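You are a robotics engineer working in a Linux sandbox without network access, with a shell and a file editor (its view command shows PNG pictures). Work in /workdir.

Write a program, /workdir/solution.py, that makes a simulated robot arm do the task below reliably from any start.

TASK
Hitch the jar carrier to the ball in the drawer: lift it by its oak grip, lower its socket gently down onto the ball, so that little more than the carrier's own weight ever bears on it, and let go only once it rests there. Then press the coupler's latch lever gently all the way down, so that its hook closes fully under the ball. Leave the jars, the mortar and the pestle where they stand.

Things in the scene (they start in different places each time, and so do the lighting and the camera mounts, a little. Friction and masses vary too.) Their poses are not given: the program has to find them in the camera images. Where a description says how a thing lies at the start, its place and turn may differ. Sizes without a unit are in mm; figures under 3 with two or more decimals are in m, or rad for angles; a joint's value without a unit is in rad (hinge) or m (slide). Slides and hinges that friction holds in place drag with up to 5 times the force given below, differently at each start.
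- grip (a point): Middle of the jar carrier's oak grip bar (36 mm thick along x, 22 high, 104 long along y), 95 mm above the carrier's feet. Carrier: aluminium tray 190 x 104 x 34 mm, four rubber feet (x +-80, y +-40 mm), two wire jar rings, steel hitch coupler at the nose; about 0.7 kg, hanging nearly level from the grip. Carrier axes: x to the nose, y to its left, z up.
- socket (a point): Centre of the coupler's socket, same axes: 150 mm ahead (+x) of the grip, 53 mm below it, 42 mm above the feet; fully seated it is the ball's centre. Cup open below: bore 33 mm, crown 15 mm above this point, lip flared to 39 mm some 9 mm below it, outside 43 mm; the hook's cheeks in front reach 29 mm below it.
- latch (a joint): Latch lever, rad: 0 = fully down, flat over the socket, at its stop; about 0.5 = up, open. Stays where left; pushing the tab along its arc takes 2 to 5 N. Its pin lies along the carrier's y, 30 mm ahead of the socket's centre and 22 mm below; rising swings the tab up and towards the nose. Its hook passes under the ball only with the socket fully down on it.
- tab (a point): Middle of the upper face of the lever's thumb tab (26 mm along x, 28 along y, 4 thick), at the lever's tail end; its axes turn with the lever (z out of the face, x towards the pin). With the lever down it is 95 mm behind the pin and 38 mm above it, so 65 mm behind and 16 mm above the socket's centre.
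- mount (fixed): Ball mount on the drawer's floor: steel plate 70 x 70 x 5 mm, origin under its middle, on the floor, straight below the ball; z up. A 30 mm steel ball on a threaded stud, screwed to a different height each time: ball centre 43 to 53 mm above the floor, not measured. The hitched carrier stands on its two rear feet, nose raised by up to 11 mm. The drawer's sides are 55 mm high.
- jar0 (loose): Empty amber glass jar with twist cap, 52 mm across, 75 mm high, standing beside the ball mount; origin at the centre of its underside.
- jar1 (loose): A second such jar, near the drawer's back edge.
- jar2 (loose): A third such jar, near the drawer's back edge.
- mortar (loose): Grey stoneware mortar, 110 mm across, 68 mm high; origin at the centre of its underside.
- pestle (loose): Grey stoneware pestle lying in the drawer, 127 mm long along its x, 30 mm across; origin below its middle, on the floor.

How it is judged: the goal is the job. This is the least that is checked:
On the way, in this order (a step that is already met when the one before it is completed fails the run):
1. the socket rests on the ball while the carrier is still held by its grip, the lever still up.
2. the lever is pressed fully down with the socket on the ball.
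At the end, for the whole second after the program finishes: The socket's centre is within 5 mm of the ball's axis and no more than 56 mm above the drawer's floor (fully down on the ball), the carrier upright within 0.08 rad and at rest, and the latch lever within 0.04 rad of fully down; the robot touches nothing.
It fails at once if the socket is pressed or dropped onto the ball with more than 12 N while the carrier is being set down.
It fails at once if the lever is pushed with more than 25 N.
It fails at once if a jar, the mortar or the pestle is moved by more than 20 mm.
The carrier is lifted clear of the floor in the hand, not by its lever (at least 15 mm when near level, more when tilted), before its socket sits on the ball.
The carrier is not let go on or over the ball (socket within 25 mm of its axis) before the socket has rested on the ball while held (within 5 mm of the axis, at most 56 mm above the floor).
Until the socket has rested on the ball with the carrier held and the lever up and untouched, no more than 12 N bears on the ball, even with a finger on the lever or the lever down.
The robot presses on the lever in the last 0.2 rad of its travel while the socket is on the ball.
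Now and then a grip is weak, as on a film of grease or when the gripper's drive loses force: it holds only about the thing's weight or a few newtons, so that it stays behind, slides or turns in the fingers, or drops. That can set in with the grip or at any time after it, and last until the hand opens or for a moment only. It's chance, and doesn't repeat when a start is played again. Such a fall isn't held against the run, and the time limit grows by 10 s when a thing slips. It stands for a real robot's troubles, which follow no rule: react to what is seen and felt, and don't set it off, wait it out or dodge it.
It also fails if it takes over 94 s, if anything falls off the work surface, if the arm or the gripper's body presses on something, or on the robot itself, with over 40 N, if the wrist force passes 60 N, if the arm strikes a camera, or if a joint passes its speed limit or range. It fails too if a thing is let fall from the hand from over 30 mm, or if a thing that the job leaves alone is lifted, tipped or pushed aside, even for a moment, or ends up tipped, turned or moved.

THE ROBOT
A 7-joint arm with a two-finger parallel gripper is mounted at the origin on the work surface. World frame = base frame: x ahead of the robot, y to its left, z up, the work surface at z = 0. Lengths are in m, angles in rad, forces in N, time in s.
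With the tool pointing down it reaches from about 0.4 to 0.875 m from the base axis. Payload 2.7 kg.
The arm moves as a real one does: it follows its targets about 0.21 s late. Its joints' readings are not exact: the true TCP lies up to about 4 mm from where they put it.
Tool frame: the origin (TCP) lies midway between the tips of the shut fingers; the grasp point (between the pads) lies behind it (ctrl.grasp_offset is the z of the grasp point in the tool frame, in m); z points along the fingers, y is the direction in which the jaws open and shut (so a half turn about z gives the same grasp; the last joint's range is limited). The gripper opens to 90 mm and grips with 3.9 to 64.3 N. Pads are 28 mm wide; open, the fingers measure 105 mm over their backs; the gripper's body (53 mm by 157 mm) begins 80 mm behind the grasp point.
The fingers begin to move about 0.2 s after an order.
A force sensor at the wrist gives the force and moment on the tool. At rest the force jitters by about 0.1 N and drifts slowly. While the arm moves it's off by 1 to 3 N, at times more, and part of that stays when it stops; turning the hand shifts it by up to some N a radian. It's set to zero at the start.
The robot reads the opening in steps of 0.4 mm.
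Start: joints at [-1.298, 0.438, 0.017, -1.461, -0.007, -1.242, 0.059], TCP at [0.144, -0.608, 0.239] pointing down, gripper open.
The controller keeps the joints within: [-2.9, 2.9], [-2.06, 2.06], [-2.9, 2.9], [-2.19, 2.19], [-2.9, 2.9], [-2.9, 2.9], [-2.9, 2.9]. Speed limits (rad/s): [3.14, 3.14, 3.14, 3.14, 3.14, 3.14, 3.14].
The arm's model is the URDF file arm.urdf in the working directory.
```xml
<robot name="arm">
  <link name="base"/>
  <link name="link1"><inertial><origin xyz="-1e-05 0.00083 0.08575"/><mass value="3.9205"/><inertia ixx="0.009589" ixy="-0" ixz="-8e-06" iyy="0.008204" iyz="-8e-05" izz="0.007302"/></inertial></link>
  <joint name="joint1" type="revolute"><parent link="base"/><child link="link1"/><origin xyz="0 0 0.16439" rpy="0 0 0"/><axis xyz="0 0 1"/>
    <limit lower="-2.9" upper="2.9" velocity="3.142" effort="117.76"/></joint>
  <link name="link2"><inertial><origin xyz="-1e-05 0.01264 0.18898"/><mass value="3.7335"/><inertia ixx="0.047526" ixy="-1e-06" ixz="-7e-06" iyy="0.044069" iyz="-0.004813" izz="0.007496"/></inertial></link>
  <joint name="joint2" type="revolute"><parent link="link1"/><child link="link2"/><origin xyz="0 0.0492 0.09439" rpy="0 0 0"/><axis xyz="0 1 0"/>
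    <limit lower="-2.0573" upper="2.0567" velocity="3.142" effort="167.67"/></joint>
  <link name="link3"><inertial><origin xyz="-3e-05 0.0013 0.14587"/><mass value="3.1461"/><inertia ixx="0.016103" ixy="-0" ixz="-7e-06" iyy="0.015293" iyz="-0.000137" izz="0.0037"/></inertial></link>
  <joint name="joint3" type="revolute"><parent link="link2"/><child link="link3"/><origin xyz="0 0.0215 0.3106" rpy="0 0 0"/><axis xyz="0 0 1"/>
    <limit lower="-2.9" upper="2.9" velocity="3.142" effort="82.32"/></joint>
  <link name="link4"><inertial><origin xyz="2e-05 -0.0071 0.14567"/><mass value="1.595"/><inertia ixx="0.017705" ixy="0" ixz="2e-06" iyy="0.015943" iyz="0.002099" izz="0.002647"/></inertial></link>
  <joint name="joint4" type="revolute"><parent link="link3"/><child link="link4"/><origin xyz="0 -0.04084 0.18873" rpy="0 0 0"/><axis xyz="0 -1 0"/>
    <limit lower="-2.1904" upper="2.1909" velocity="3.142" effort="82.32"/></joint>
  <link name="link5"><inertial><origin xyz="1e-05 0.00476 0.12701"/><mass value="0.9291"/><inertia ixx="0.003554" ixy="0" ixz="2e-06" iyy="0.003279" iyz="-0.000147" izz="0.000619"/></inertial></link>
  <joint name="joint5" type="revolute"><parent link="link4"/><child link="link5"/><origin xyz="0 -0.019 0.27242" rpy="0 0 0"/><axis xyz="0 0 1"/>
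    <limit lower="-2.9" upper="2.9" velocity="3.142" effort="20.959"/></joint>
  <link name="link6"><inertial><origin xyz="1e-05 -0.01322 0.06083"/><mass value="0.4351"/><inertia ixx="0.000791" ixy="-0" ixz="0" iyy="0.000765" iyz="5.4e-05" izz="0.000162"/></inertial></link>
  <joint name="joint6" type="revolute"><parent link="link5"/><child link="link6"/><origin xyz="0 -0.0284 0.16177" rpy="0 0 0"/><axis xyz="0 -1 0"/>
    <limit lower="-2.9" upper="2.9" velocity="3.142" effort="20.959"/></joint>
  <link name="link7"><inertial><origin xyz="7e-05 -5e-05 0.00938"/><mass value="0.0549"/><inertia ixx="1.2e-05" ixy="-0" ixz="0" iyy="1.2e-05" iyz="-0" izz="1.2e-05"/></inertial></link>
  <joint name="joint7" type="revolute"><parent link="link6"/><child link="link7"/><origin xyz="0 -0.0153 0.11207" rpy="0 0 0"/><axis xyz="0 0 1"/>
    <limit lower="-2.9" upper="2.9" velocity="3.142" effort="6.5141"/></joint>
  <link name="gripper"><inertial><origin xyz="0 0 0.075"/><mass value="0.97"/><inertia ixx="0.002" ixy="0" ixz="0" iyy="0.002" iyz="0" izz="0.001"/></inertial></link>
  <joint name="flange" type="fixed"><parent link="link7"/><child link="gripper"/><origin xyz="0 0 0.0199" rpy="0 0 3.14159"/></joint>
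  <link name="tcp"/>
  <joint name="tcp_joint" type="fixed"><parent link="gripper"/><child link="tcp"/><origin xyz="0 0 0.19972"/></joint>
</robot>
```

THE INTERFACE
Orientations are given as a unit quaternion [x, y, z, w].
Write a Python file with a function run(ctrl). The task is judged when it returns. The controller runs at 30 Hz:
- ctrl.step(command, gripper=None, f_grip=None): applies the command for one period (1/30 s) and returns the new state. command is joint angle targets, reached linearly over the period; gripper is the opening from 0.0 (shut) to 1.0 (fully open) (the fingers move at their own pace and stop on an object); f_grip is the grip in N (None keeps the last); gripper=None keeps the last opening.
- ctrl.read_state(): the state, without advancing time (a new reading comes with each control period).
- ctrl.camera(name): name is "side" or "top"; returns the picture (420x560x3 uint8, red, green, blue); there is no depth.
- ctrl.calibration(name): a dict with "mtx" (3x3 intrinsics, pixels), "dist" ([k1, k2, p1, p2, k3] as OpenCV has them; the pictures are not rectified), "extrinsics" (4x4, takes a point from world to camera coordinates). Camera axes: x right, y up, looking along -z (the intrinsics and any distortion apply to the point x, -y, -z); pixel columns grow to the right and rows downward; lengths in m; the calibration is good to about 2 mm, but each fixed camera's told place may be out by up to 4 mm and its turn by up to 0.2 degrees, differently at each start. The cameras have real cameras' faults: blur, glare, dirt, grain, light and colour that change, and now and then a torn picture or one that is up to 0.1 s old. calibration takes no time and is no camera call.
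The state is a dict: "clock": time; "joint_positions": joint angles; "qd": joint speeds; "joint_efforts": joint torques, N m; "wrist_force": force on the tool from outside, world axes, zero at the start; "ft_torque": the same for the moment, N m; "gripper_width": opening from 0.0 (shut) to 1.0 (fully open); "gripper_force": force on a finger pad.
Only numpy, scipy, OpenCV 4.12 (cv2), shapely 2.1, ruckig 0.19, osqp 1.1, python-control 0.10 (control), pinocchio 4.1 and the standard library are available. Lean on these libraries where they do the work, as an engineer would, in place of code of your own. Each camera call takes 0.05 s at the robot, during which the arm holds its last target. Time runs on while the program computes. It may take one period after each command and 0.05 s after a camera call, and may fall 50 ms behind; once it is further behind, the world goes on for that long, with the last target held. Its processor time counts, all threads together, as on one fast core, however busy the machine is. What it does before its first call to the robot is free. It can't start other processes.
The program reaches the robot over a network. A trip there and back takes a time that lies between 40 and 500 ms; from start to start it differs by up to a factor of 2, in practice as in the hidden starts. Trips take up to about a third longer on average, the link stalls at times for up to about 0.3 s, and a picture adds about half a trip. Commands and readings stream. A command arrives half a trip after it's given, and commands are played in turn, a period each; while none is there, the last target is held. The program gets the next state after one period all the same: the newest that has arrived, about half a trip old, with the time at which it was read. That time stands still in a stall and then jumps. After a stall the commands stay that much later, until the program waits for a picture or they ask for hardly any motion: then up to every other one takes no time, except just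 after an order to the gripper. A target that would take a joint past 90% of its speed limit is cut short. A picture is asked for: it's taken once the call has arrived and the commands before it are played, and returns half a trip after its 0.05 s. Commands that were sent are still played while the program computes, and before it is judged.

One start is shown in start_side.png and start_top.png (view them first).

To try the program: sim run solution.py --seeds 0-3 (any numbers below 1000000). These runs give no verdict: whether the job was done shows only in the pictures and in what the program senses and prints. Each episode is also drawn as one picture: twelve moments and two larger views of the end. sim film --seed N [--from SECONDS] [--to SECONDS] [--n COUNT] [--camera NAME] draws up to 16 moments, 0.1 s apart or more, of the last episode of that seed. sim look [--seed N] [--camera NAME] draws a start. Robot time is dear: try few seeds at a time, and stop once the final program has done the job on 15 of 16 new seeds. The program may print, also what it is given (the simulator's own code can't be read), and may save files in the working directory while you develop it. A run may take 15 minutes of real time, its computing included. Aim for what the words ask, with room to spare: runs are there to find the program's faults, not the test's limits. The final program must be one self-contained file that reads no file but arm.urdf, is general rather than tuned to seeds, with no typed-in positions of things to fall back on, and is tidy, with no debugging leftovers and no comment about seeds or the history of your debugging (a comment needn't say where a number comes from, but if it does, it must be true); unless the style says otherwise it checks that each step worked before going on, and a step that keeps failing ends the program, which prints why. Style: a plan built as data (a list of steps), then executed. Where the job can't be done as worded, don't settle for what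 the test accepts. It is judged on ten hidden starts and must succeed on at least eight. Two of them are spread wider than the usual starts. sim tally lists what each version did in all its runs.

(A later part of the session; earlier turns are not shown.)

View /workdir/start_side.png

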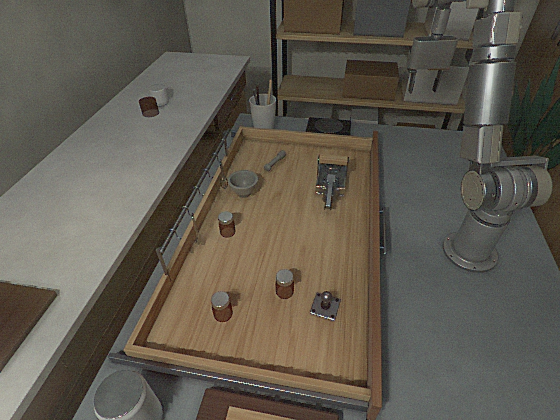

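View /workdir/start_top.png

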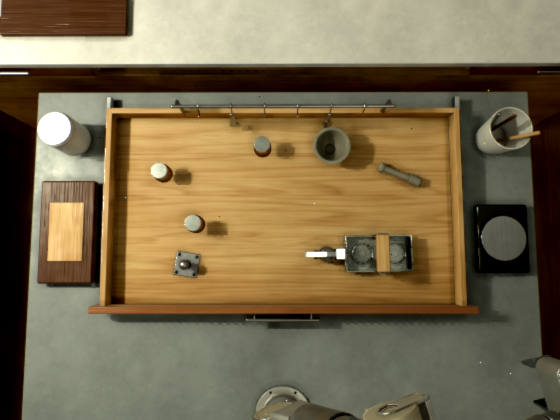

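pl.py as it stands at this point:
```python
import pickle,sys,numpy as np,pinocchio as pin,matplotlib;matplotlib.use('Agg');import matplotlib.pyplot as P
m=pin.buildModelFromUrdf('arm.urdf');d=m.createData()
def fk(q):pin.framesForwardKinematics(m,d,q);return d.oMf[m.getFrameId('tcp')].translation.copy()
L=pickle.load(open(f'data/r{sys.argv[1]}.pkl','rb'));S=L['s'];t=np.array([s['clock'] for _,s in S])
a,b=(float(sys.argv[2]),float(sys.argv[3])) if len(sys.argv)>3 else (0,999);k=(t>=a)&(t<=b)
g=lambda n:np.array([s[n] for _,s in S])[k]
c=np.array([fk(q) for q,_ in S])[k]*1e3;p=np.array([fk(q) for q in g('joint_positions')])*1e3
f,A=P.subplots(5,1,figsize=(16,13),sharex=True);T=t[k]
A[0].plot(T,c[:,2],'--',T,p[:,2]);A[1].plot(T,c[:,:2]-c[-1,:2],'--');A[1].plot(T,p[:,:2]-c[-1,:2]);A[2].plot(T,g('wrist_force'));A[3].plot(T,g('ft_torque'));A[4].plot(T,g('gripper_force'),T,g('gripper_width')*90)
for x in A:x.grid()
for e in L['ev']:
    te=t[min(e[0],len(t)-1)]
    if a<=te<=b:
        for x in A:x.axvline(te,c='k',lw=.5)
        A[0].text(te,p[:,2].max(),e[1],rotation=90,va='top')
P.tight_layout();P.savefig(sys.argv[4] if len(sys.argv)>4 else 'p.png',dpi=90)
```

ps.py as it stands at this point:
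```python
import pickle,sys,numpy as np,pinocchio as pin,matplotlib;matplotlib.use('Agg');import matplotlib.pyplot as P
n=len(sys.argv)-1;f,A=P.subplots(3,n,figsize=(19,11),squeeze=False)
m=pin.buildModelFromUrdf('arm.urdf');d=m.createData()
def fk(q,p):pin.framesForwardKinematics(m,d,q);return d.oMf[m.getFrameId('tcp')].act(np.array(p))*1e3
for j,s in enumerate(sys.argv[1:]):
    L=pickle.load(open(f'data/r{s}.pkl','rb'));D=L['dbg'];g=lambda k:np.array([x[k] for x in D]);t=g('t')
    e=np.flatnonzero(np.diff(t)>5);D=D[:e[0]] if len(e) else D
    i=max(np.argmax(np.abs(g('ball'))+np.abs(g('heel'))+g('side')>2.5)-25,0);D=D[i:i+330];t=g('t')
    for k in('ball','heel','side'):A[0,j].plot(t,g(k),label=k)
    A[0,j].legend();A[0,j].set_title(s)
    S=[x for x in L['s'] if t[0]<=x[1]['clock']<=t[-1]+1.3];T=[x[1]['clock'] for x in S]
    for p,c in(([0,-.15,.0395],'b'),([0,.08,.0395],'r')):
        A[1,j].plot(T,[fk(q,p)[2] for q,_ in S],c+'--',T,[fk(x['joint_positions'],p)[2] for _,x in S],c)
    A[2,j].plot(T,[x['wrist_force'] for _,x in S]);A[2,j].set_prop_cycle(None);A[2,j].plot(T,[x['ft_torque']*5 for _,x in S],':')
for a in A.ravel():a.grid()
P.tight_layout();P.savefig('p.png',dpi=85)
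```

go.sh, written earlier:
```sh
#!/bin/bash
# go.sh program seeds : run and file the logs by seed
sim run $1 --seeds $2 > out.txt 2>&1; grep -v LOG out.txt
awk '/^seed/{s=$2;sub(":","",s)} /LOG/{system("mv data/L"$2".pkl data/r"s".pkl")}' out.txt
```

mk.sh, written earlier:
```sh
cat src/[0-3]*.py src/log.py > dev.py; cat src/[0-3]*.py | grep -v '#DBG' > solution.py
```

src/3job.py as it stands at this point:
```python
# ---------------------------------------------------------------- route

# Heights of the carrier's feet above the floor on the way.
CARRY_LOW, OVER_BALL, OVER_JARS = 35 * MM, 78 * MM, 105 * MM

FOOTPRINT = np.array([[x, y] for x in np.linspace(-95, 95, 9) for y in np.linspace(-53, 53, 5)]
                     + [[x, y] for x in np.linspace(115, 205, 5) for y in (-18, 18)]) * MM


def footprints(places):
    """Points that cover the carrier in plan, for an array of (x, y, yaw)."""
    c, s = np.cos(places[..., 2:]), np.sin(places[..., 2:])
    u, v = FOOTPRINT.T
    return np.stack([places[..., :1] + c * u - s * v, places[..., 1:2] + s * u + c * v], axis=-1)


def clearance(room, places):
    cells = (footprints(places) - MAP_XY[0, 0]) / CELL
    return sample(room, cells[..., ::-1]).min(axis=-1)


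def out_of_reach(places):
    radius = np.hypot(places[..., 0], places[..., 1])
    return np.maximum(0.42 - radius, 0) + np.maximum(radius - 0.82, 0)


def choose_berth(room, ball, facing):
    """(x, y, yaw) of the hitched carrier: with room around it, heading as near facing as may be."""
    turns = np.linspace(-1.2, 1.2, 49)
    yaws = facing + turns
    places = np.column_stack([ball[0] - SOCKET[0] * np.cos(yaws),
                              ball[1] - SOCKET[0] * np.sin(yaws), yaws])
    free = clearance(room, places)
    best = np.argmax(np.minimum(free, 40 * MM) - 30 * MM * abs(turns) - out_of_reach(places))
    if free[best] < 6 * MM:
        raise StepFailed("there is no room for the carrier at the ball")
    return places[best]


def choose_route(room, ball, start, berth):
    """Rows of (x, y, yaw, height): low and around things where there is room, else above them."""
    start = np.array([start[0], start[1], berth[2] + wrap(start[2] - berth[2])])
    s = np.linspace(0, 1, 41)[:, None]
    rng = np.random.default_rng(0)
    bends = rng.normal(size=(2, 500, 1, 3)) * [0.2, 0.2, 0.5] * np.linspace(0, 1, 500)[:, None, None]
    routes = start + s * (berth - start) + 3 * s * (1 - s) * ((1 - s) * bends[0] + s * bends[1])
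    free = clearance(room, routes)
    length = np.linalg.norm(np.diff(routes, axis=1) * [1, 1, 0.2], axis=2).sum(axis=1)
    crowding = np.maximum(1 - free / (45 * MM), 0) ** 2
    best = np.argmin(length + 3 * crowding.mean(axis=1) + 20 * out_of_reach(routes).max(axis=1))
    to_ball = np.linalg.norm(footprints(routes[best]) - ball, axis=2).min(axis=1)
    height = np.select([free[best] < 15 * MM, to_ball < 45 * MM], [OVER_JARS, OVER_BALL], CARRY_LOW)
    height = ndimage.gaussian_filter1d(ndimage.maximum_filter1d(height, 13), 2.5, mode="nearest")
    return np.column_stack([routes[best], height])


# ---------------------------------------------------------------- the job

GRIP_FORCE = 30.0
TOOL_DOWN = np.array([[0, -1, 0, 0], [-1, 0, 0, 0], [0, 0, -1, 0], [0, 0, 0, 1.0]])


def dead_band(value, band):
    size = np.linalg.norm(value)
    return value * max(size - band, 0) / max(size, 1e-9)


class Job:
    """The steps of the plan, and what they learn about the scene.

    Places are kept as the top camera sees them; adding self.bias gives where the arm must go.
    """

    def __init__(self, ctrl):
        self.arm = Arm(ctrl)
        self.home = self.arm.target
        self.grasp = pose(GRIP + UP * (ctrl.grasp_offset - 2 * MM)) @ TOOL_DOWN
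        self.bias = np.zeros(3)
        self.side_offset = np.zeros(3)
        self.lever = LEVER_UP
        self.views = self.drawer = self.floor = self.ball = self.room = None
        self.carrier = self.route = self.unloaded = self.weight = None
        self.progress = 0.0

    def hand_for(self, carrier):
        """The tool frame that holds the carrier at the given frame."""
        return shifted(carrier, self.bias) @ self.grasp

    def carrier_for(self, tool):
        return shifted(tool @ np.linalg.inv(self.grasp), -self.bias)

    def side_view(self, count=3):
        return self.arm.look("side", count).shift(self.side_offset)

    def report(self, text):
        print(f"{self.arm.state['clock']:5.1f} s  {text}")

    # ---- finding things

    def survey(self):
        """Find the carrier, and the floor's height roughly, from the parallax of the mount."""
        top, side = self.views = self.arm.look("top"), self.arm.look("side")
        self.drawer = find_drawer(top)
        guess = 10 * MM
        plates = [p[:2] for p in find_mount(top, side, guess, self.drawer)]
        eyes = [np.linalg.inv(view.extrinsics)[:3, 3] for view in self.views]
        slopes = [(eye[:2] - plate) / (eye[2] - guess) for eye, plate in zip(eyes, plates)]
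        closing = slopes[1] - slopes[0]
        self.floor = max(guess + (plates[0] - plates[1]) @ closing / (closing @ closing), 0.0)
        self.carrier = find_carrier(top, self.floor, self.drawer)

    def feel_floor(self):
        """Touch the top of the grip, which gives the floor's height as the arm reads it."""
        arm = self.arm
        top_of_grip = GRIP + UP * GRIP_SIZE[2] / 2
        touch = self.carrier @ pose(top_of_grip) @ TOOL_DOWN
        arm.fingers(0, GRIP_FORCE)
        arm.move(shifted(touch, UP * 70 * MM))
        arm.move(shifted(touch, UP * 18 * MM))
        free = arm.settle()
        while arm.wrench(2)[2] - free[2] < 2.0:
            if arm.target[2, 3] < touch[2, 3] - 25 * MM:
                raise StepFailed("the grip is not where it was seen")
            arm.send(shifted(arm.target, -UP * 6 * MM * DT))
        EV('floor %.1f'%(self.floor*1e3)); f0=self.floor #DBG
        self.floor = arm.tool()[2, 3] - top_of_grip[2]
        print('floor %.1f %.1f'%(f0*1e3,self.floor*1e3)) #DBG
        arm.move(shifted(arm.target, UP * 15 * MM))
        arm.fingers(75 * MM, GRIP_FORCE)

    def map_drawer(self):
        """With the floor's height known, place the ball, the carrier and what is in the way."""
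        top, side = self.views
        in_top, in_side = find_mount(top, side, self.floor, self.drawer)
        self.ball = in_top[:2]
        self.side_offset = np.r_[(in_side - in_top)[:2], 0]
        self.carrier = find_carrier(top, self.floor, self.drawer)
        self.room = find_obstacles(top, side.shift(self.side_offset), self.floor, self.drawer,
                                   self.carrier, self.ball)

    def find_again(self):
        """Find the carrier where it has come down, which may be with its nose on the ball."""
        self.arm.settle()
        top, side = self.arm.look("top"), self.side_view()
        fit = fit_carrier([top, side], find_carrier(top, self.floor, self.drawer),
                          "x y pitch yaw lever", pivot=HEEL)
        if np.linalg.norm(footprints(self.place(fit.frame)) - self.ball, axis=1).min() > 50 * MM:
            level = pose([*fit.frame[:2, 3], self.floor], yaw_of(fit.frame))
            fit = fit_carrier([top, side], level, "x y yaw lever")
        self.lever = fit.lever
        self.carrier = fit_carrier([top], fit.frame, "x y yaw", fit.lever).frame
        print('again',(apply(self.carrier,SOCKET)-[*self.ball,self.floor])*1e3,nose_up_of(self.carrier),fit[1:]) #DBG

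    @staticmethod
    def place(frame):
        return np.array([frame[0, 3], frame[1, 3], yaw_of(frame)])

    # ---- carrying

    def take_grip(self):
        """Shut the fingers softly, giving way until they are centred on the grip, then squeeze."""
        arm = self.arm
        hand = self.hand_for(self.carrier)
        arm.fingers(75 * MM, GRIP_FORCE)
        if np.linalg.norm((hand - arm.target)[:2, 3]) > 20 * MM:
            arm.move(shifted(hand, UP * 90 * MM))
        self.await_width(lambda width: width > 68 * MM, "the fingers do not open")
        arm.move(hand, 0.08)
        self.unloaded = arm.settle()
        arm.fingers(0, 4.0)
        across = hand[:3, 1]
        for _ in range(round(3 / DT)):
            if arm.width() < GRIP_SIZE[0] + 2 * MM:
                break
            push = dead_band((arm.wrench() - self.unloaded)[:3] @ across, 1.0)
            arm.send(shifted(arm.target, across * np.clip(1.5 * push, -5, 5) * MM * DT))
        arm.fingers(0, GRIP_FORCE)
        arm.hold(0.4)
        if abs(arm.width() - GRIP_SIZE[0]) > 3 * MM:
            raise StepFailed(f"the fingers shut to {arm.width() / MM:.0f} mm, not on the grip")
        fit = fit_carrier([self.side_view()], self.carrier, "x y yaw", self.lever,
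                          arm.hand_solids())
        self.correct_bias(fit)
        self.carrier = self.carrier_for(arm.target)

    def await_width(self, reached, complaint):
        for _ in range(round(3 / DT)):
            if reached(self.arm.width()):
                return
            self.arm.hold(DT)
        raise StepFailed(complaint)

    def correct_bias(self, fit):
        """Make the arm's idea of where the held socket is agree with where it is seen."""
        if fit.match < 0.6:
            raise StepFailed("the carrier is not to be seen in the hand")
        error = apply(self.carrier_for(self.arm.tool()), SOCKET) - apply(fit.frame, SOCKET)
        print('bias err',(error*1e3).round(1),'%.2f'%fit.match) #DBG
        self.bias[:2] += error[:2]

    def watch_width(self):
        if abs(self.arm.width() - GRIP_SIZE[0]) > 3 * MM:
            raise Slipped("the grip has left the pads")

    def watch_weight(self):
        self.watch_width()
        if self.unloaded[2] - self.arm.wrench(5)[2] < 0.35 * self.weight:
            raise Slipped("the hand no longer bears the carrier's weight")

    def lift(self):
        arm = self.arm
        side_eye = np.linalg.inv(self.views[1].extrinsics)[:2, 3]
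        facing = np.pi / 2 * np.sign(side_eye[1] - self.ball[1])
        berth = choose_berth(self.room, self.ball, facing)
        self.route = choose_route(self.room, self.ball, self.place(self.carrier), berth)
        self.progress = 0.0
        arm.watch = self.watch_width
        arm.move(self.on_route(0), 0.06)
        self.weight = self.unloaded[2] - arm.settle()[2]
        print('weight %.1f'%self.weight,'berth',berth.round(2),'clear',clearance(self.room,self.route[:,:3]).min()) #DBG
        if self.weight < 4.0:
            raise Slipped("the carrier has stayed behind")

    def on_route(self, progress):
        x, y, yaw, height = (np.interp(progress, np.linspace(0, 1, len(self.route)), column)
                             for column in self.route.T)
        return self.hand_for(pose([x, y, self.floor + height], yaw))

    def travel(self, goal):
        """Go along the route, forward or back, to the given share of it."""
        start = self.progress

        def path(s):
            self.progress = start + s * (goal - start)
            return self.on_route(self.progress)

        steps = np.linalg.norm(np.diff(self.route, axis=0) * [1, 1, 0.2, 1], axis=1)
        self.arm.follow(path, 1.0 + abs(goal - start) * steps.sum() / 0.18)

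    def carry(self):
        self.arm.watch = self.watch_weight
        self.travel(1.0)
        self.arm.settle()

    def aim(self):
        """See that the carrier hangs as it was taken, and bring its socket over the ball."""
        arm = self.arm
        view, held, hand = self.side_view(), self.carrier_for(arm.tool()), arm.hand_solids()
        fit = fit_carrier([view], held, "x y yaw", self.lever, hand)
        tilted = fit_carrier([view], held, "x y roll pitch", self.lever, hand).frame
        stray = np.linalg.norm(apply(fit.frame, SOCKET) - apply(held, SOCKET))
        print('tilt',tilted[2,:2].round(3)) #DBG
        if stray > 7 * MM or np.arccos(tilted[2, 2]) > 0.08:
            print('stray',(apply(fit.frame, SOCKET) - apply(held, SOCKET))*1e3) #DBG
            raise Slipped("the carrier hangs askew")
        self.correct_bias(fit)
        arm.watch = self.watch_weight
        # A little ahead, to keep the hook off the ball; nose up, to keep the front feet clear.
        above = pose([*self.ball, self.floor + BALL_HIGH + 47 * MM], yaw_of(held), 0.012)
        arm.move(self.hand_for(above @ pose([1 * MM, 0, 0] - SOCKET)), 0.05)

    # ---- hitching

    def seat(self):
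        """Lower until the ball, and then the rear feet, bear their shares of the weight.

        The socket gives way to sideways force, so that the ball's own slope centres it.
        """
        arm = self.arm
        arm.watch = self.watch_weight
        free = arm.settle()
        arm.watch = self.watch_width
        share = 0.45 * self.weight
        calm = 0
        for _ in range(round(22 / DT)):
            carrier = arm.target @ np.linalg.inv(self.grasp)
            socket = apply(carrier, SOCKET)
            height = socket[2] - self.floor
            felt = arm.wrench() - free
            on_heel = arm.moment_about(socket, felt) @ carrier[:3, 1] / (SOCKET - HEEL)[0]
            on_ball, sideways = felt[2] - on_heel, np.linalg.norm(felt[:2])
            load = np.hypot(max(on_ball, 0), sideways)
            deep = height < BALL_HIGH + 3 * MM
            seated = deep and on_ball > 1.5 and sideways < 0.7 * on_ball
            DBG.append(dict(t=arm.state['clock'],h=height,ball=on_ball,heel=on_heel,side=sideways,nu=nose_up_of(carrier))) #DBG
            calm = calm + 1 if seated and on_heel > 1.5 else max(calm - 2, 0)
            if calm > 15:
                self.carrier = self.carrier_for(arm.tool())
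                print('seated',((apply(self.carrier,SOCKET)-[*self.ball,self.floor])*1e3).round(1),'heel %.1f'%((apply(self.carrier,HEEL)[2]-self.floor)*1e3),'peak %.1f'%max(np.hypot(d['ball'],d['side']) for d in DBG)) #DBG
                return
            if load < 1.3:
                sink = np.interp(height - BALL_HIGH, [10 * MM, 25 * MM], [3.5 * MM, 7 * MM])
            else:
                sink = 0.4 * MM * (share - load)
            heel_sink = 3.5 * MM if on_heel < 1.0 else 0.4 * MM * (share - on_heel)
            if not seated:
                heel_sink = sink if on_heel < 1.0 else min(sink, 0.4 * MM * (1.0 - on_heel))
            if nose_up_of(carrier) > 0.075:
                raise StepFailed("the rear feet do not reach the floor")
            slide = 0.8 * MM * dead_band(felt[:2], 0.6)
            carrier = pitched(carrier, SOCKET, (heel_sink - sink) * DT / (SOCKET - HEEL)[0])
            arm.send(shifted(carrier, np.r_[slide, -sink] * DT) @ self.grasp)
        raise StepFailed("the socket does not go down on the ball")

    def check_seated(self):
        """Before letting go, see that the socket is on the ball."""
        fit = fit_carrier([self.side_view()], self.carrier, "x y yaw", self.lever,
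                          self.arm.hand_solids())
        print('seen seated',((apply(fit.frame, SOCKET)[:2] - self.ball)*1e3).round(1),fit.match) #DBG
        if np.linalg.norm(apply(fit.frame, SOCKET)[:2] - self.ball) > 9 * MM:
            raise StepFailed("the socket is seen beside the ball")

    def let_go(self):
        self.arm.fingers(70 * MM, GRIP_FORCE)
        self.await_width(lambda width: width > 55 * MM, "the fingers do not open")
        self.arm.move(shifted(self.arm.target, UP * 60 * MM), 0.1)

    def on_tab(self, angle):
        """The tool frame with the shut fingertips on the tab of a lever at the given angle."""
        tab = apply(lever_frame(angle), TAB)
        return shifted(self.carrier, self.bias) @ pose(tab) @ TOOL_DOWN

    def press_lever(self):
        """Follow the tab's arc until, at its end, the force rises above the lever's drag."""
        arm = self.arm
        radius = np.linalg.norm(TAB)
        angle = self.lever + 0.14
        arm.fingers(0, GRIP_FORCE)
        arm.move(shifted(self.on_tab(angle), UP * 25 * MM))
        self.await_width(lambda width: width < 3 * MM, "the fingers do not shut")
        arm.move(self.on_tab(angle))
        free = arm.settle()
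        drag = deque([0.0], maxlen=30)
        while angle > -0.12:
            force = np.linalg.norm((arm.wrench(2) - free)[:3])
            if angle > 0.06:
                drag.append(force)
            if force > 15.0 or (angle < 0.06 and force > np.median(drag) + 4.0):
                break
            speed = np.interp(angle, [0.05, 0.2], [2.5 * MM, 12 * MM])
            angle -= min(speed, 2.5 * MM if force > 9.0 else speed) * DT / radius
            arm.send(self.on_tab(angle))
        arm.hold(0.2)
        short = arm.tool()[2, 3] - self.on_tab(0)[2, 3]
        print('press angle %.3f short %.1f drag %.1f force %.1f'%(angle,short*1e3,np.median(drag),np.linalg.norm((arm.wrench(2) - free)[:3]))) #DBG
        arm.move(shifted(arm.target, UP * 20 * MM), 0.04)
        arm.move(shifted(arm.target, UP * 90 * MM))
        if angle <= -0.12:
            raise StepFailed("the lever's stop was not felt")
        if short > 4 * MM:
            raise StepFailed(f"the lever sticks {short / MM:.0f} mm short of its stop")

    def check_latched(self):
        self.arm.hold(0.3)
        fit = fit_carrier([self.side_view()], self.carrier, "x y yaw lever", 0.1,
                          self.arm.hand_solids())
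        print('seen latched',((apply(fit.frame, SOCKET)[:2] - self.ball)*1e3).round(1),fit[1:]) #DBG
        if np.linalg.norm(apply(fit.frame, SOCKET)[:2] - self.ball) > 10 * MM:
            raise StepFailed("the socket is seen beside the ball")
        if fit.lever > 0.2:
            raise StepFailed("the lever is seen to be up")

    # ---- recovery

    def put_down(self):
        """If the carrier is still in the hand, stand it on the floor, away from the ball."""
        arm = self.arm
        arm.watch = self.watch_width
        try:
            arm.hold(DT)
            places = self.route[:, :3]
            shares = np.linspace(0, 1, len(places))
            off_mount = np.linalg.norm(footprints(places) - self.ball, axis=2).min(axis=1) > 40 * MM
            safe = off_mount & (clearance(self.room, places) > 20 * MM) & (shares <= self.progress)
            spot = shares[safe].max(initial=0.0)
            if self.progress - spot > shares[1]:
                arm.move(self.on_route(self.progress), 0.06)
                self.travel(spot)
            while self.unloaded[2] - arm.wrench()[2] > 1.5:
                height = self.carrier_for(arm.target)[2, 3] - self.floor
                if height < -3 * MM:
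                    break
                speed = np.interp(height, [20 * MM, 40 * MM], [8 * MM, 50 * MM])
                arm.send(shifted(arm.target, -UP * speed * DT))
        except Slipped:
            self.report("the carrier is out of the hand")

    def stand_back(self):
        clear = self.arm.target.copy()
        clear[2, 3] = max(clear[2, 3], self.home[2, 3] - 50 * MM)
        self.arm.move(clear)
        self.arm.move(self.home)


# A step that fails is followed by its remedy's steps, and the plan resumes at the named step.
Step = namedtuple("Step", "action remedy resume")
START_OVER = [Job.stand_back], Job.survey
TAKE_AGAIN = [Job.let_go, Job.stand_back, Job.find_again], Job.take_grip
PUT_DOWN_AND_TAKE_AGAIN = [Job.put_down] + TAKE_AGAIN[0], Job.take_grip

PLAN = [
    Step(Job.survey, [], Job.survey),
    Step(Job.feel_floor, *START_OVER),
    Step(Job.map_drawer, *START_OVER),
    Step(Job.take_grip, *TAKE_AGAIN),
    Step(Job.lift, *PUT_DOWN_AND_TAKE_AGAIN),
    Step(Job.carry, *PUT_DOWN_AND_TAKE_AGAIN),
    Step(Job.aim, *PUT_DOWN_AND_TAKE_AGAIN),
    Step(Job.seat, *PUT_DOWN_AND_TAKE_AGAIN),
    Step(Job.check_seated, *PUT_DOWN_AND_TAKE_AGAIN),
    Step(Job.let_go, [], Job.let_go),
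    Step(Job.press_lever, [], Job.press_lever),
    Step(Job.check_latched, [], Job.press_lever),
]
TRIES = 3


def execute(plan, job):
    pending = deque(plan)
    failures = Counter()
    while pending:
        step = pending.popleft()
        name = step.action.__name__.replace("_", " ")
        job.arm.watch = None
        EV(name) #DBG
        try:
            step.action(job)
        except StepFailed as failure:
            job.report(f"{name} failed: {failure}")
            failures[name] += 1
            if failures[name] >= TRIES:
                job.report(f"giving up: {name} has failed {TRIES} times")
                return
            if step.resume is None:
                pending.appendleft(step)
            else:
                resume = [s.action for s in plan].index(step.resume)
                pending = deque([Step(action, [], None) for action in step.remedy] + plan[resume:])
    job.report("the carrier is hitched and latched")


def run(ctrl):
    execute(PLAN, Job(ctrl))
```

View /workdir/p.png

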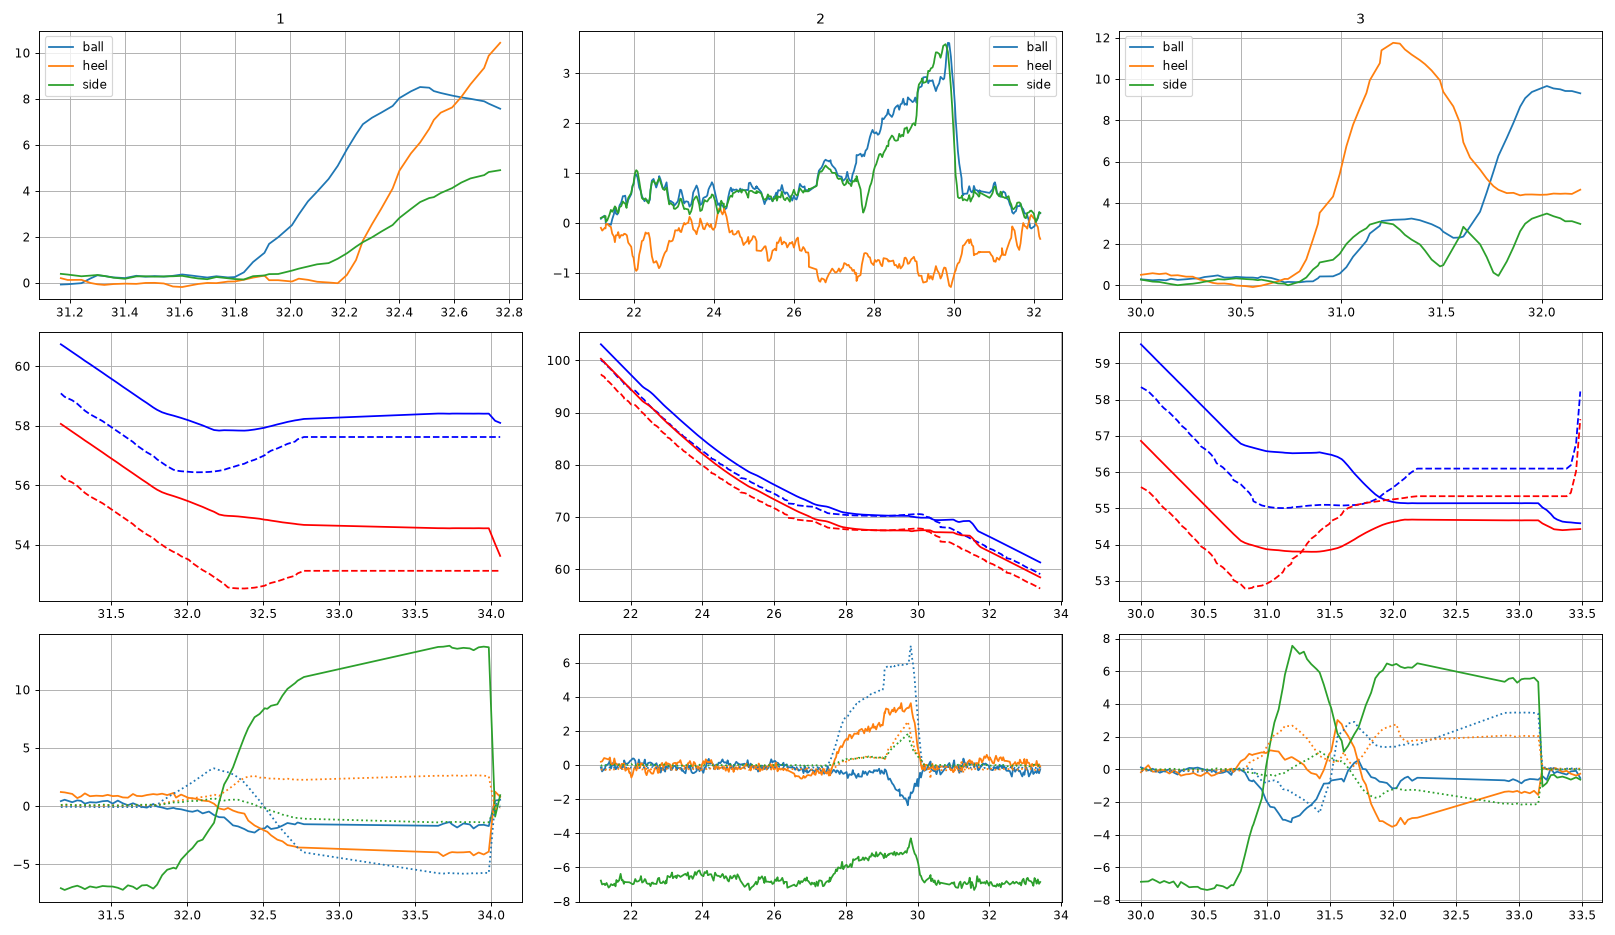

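```bash
cd /workdir; python pl.py 2 32 78
```

View /workdir/p.png

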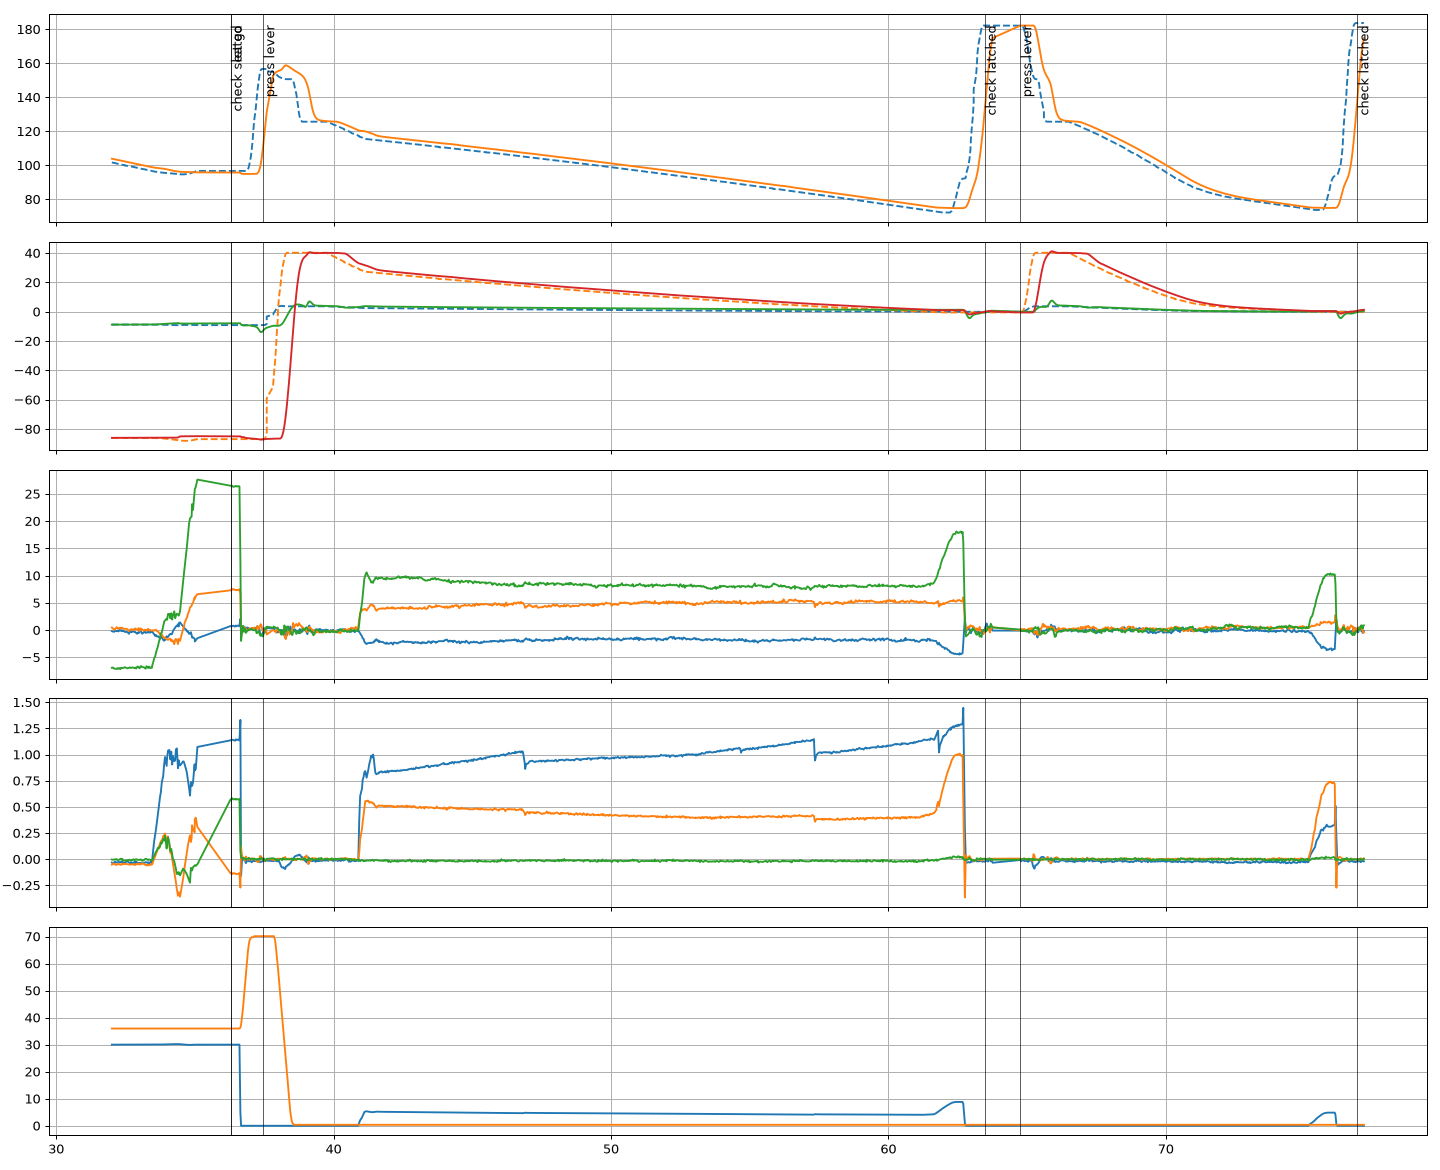

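```bash
cd /workdir; python - <<'E'
s=open('src/3job.py').read()
def cut(a,b,new):
    global s
    i=s.index(a);j=s.index(b,i);s=s[:i]+new+s[j:]
cut('class Job:','class Job:','''class Touchdown:
    """Sinking speed for a point of the carrier that is to come to bear a given load.

    The readings lag the commands, so the load that the last commands have yet to add is counted.
    """

    def __init__(self, stiffness):
        self.stiffness = stiffness
        self.under_way = deque(maxlen=round(0.43 / DT))

    def speed(self, load, wanted, free_speed):
        speed = free_speed
        if load > 1.2:
            excess = (load - wanted) / self.stiffness + sum(self.under_way)
            speed = np.clip(-excess / (0.15 if excess > 0.3 * MM else 0.6), -8 * MM, free_speed)
        self.under_way.append(speed * DT)
        return speed


''')
cut('        share = 0.45','    def check_seated','''        nose, heel = Touchdown(4.5 / MM), Touchdown(10 / MM)
        on_crown = steady = 0
        for _ in range(round(26 / DT)):
            carrier = arm.target @ np.linalg.inv(self.grasp)
            socket = apply(carrier, SOCKET)
            height, heel_height = socket[2] - self.floor, apply(carrier, HEEL)[2] - self.floor
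            felt = arm.wrench(2) - free
            on_heel = arm.moment_about(socket, felt) @ carrier[:3, 1] / SPAN
            on_ball, sideways = felt[2] - max(on_heel, 0), np.linalg.norm(felt[:2])
            upright = on_ball > 1.2 and sideways < 0.6 * felt[2]
            on_crown = np.clip(on_crown + (1 if upright else -1), 0, 20)
            resting = upright and on_heel > 1.5 and felt[2] < self.weight + 3
            steady = steady + 1 if resting else max(steady - 2, 0)
            DBG.append(dict(t=arm.state['clock'],h=height,ball=on_ball,heel=on_heel,side=sideways,nu=nose_up_of(carrier))) #DBG
            if steady > 18:
                self.carrier = self.carrier_for(arm.tool()) #DBG
                print('seated',((apply(self.carrier,SOCKET)-[*self.ball,self.floor])*1e3).round(1),'heel %.1f'%((apply(self.carrier,HEEL)[2]-self.floor)*1e3),'peak %.1f'%max(np.hypot(d['ball'],d['side']) for d in DBG)) #DBG
                self.carrier = self.hitched(self.carrier_for(arm.tool()))
                return
            if height < BALL_LOW - 8 * MM:
                raise StepFailed("the socket does not meet the ball")
            if nose_up_of(carrier) > 0.065:
                raise StepFailed("the socket rides too high")
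            load = np.hypot(on_ball, sideways) if on_heel < 1.2 and on_ball > 0.4 else on_ball
            sink = nose.speed(load, 0.36 * self.weight,
                              np.interp((height - BALL_HIGH) / MM, [2, 16, 24], [2, 4.5, 10]) * MM)
            heel_sink = sink
            if on_crown > 10:
                heel_sink = np.interp(heel_height / MM, [1, 3], [1.2, 4]) * MM
            heel_sink = heel.speed(on_heel, 0.45 * self.weight, heel_sink)
            slide = (0.9 if on_heel < 1.2 else 0.25) * MM * dead_band(felt[:2], 0.6)
            carrier = pitched(carrier, SOCKET, (heel_sink - sink) * DT / SPAN)
            arm.send(shifted(carrier, np.r_[slide, -sink] * DT) @ self.grasp)
        raise StepFailed("the socket does not go down on the ball")

    def hitched(self, held):
        """The frame nearest to held that has the rear feet on the floor and the nose on a ball."""
        nose_up = np.clip(nose_up_of(held), *(np.array([BALL_LOW, BALL_HIGH]) - SOCKET[2]) / SPAN)
        frame = pitched(pose([0, 0, self.floor], yaw_of(held)), HEEL, nose_up)
        return shifted(frame, (apply(held, GRIP) - apply(frame, GRIP)) * [1, 1, 0])

''')
s=s.replace('"""Before letting go, see that the socket is on the ball."""','"""See that the socket is on the ball."""')
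cut('        angle = self.lever + 0.14','    # ---- recovery','''        angle = self.lever + 0.12
        arm.fingers(0, GRIP_FORCE)
        arm.move(shifted(self.on_tab(angle), UP * 20 * MM))
        self.await_width(lambda width: width < 3 * MM, "the fingers do not shut")
        arm.move(self.on_tab(angle))
        free = arm.settle()
        drag = deque([0.0], maxlen=45)
        stopped = False
        while not stopped and angle > -0.15:
            angle -= np.interp(angle, [0.03, 0.18], [2, 12]) * MM * DT / radius
            arm.send(self.on_tab(angle))
            force = np.linalg.norm((arm.wrench(2) - free)[:3])
            short = arm.tool()[2, 3] - self.on_tab(0)[2, 3]
            if short > 3 * MM:
                drag.append(force)
            rise = np.interp(short / MM, [1, 2, 10, 20], [2.5, 6, 6, LEVER_FORCE])
            stopped = force > min(np.median(drag) + rise, LEVER_FORCE)
        self.lever = max(short / radius, 0.0)
        print('press angle %.3f short %.1f drag %.1f'%(angle,short*1e3,np.median(drag))) #DBG
        arm.move(self.on_tab(angle + 0.05))
        arm.move(shifted(arm.target, UP * 100 * MM))
        print('press peak %.1f'%max(np.linalg.norm((w-free)[:3]) for w in arm.wrenches)) #DBG
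        if not stopped:
            raise StepFailed("the lever's stop was not felt")
        if short > 3 * MM:
            raise StepFailed(f"the lever sticks {short / MM:.0f} mm short of its stop")

''')
s=s.replace("    Step(Job.check_latched, [], Job.press_lever),\n","    Step(Job.check_seated, [], None),\n").replace("[], Job.let_go)","[], None)").replace("[], Job.press_lever)","[], None)").replace("[], Job.survey)","[], None)")
s=s.replace("GRIP_FORCE = 30.0\n","GRIP_FORCE = 30.0\nLEVER_FORCE = 19.0      # the push at which the lever is taken to be stopped, wherever it is\nSPAN = SOCKET[0] - HEEL[0]\n")
s=s.replace("pose([1 * MM, 0, 0] - SOCKET)","pose([2 * MM, 0, 0] - SOCKET)").replace("BALL_HIGH + 47 * MM], yaw_of(held), 0.012)","BALL_HIGH + 42 * MM], yaw_of(held), 0.003)")
s=s.replace('''        self.floor = max(guess + (plates[0] - plates[1]) @ closing / (closing @ closing), 0.0)''','''        parallax = (plates[0] - plates[1]) @ closing / (closing @ closing)
        self.floor = guess + parallax / 2   # the calibration is about as uncertain as the guess''').replace("guess = 10 * MM\n","guess = 10 * MM     # a thin board on the work surface\n").replace("UP * 18 * MM))","UP * 15 * MM))")
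open('src/3job.py','w').write(s)
E
sh mk.sh; ./go.sh dev.py 0-3; python ps.py 0 1 2 3
```

View /workdir/p.png

```text
seed 0: ran (49.48 s, 0.84 s of it while the program computed)
  peaks (forces smoothed over 0.04 s; joint_speed as a share of its limit): {'wrist_N': 14.8, 'joint_speed': 0.29}
  printed:
    floor 8.8 12.8
    bias err [ 1.8 -6.2 -0.3] 0.94
    weight 8.0 berth [ 0.54 -0.    1.47] clear 0.03890625
    tilt [-0.041 -0.027]
    bias err [ 0.5  1.4 -0. ] 0.89
    seated [-0.2  2.2 50.9] heel -0.1 peak 5.7
    seen seated [-0.3  2.9] 0.7869684100151062
    press angle -0.032 short -0.4 drag 10.5
    press peak 14.8
    seen seated [-1.6  0.2] 0.7527614831924438
     47.4 s  the carrier is hitched and latched
seed 1: stopped at 94.01 s: out of time (94.01 s, 1.14 s of it while the program computed)
  peaks (forces smoothed over 0.04 s; joint_speed as a share of its limit): {'wrist_N': 17.57, 'joint_speed': 0.37}
  printed:
    floor 14.6 12.5
    bias err [ 2.9 -8.  -0.1] 0.97
    weight 7.1 berth [0.53 0.09 1.57] clear 0.07402008
    tilt [-0.022 -0.009]
    bias err [-0.8 -3.3  0. ] 0.89
     45.1 s  seat failed: the socket does not go down on the ball
    again [  1.07444356 -97.10009432  45.0179457 ] 0.013137644339900091 (np.float64(0.5392056874088985), np.float64(0.9405719041824341))
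    bias err [0.8 1.9 0.1] 0.96
    weight 7.2 berth [0.53 0.09 1.57] clear 0.074625
    tilt [-0.025 -0.004]
    bias err [-0.3 -3.  -0. ] 0.89
    seated [ 0.6  3.4 48.2] heel 0.5 peak 8.1
    seen seated [-0.4  1.7] 0.8090620040893555
    Traceback (most recent call last):
      File "/workdir/dev.py", line 934, in run
        try:_run(W())
            ~~~~^^^^^
      File "/workdir/dev.py", line 919, in run
        execute(PLAN, Job(ctrl))
        ~~~~~~~^^^^^^^^^^^^^^^^^
      File "/workdir/dev.py", line 903, in execute
        step.action(job)
        ~~~~~~~~~~~^^^^^
      File "/workdir/dev.py", line 822, in press_lever
        arm.send(self.on_tab(angle))
        ~~~~~~~~^^^^^^^^^^^^^^^^^^^^
      File "/workdir/dev.py", line 410, in send
        self.state = self.ctrl.step(q, gripper=opening, f_grip=force)
                     ~~~~~~~~~~~~~~^^^^^^^^^^^^^^^^^^^^^^^^^^^^^^^^^^
      File "/workdir/dev.py", line 932, in step
        st=ctrl.step(q,gripper=gripper,f_grip=f_grip);L['s'].append((np.array(q),st));return st
    Over: ended
    
seed 2: ran (53.51 s, 0.82 s of it while the program computed)
  peaks (forces smoothed over 0.04 s; joint_speed as a share of its limit): {'wrist_N': 15.71, 'joint_speed': 0.32}
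  printed:
    floor 7.2 12.9
    bias err [ 4.2 -4.6 -0.2] 0.92
    weight 6.9 berth [0.47 0.05 1.47] clear 0.037632346
    tilt [-0.029 -0.016]
    bias err [-1.  -0.3 -0. ] 0.89
    seated [-0.6  2.3 48. ] heel -0.1 peak 3.3
    seen seated [0.3 2.3] 0.7919244766235352
    press angle -0.028 short -0.2 drag 10.2
    press peak 15.9
    seen seated [-0.8 -0.5] 0.7343120574951172
     51.1 s  the carrier is hitched and latched
seed 3: ran (50.92 s, 0.85 s of it while the program computed)
  peaks (forces smoothed over 0.04 s; joint_speed as a share of its limit): {'wrist_N': 9.97, 'joint_speed': 0.29}
  printed:
    floor 8.6 13.2
    bias err [-0.1  1.3 -0. ] 0.92
    weight 7.0 berth [0.43 0.09 1.57] clear 0.02615625
    tilt [-0.014  0.016]
    bias err [0.5 1.  0. ] 0.88
    seated [-0.6  1.3 42.2] heel -0.5 peak 4.5
    seen seated [-1.3  2.5] 0.7788925170898438
    press angle -0.015 short -0.6 drag 4.0
    press peak 8.8
    seen seated [-1.6 -0.5] 0.7325843572616577
     48.9 s  the carrier is hitched and latched
seed 0 drawn, picture: /workdir/pics/film_22_0.png
seed 1 drawn, picture: /workdir/pics/film_22_1.png
seed 2 drawn, picture: /workdir/pics/film_22_2.png
seed 3 drawn, picture: /workdir/pics/film_22_3.png
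4 run
```

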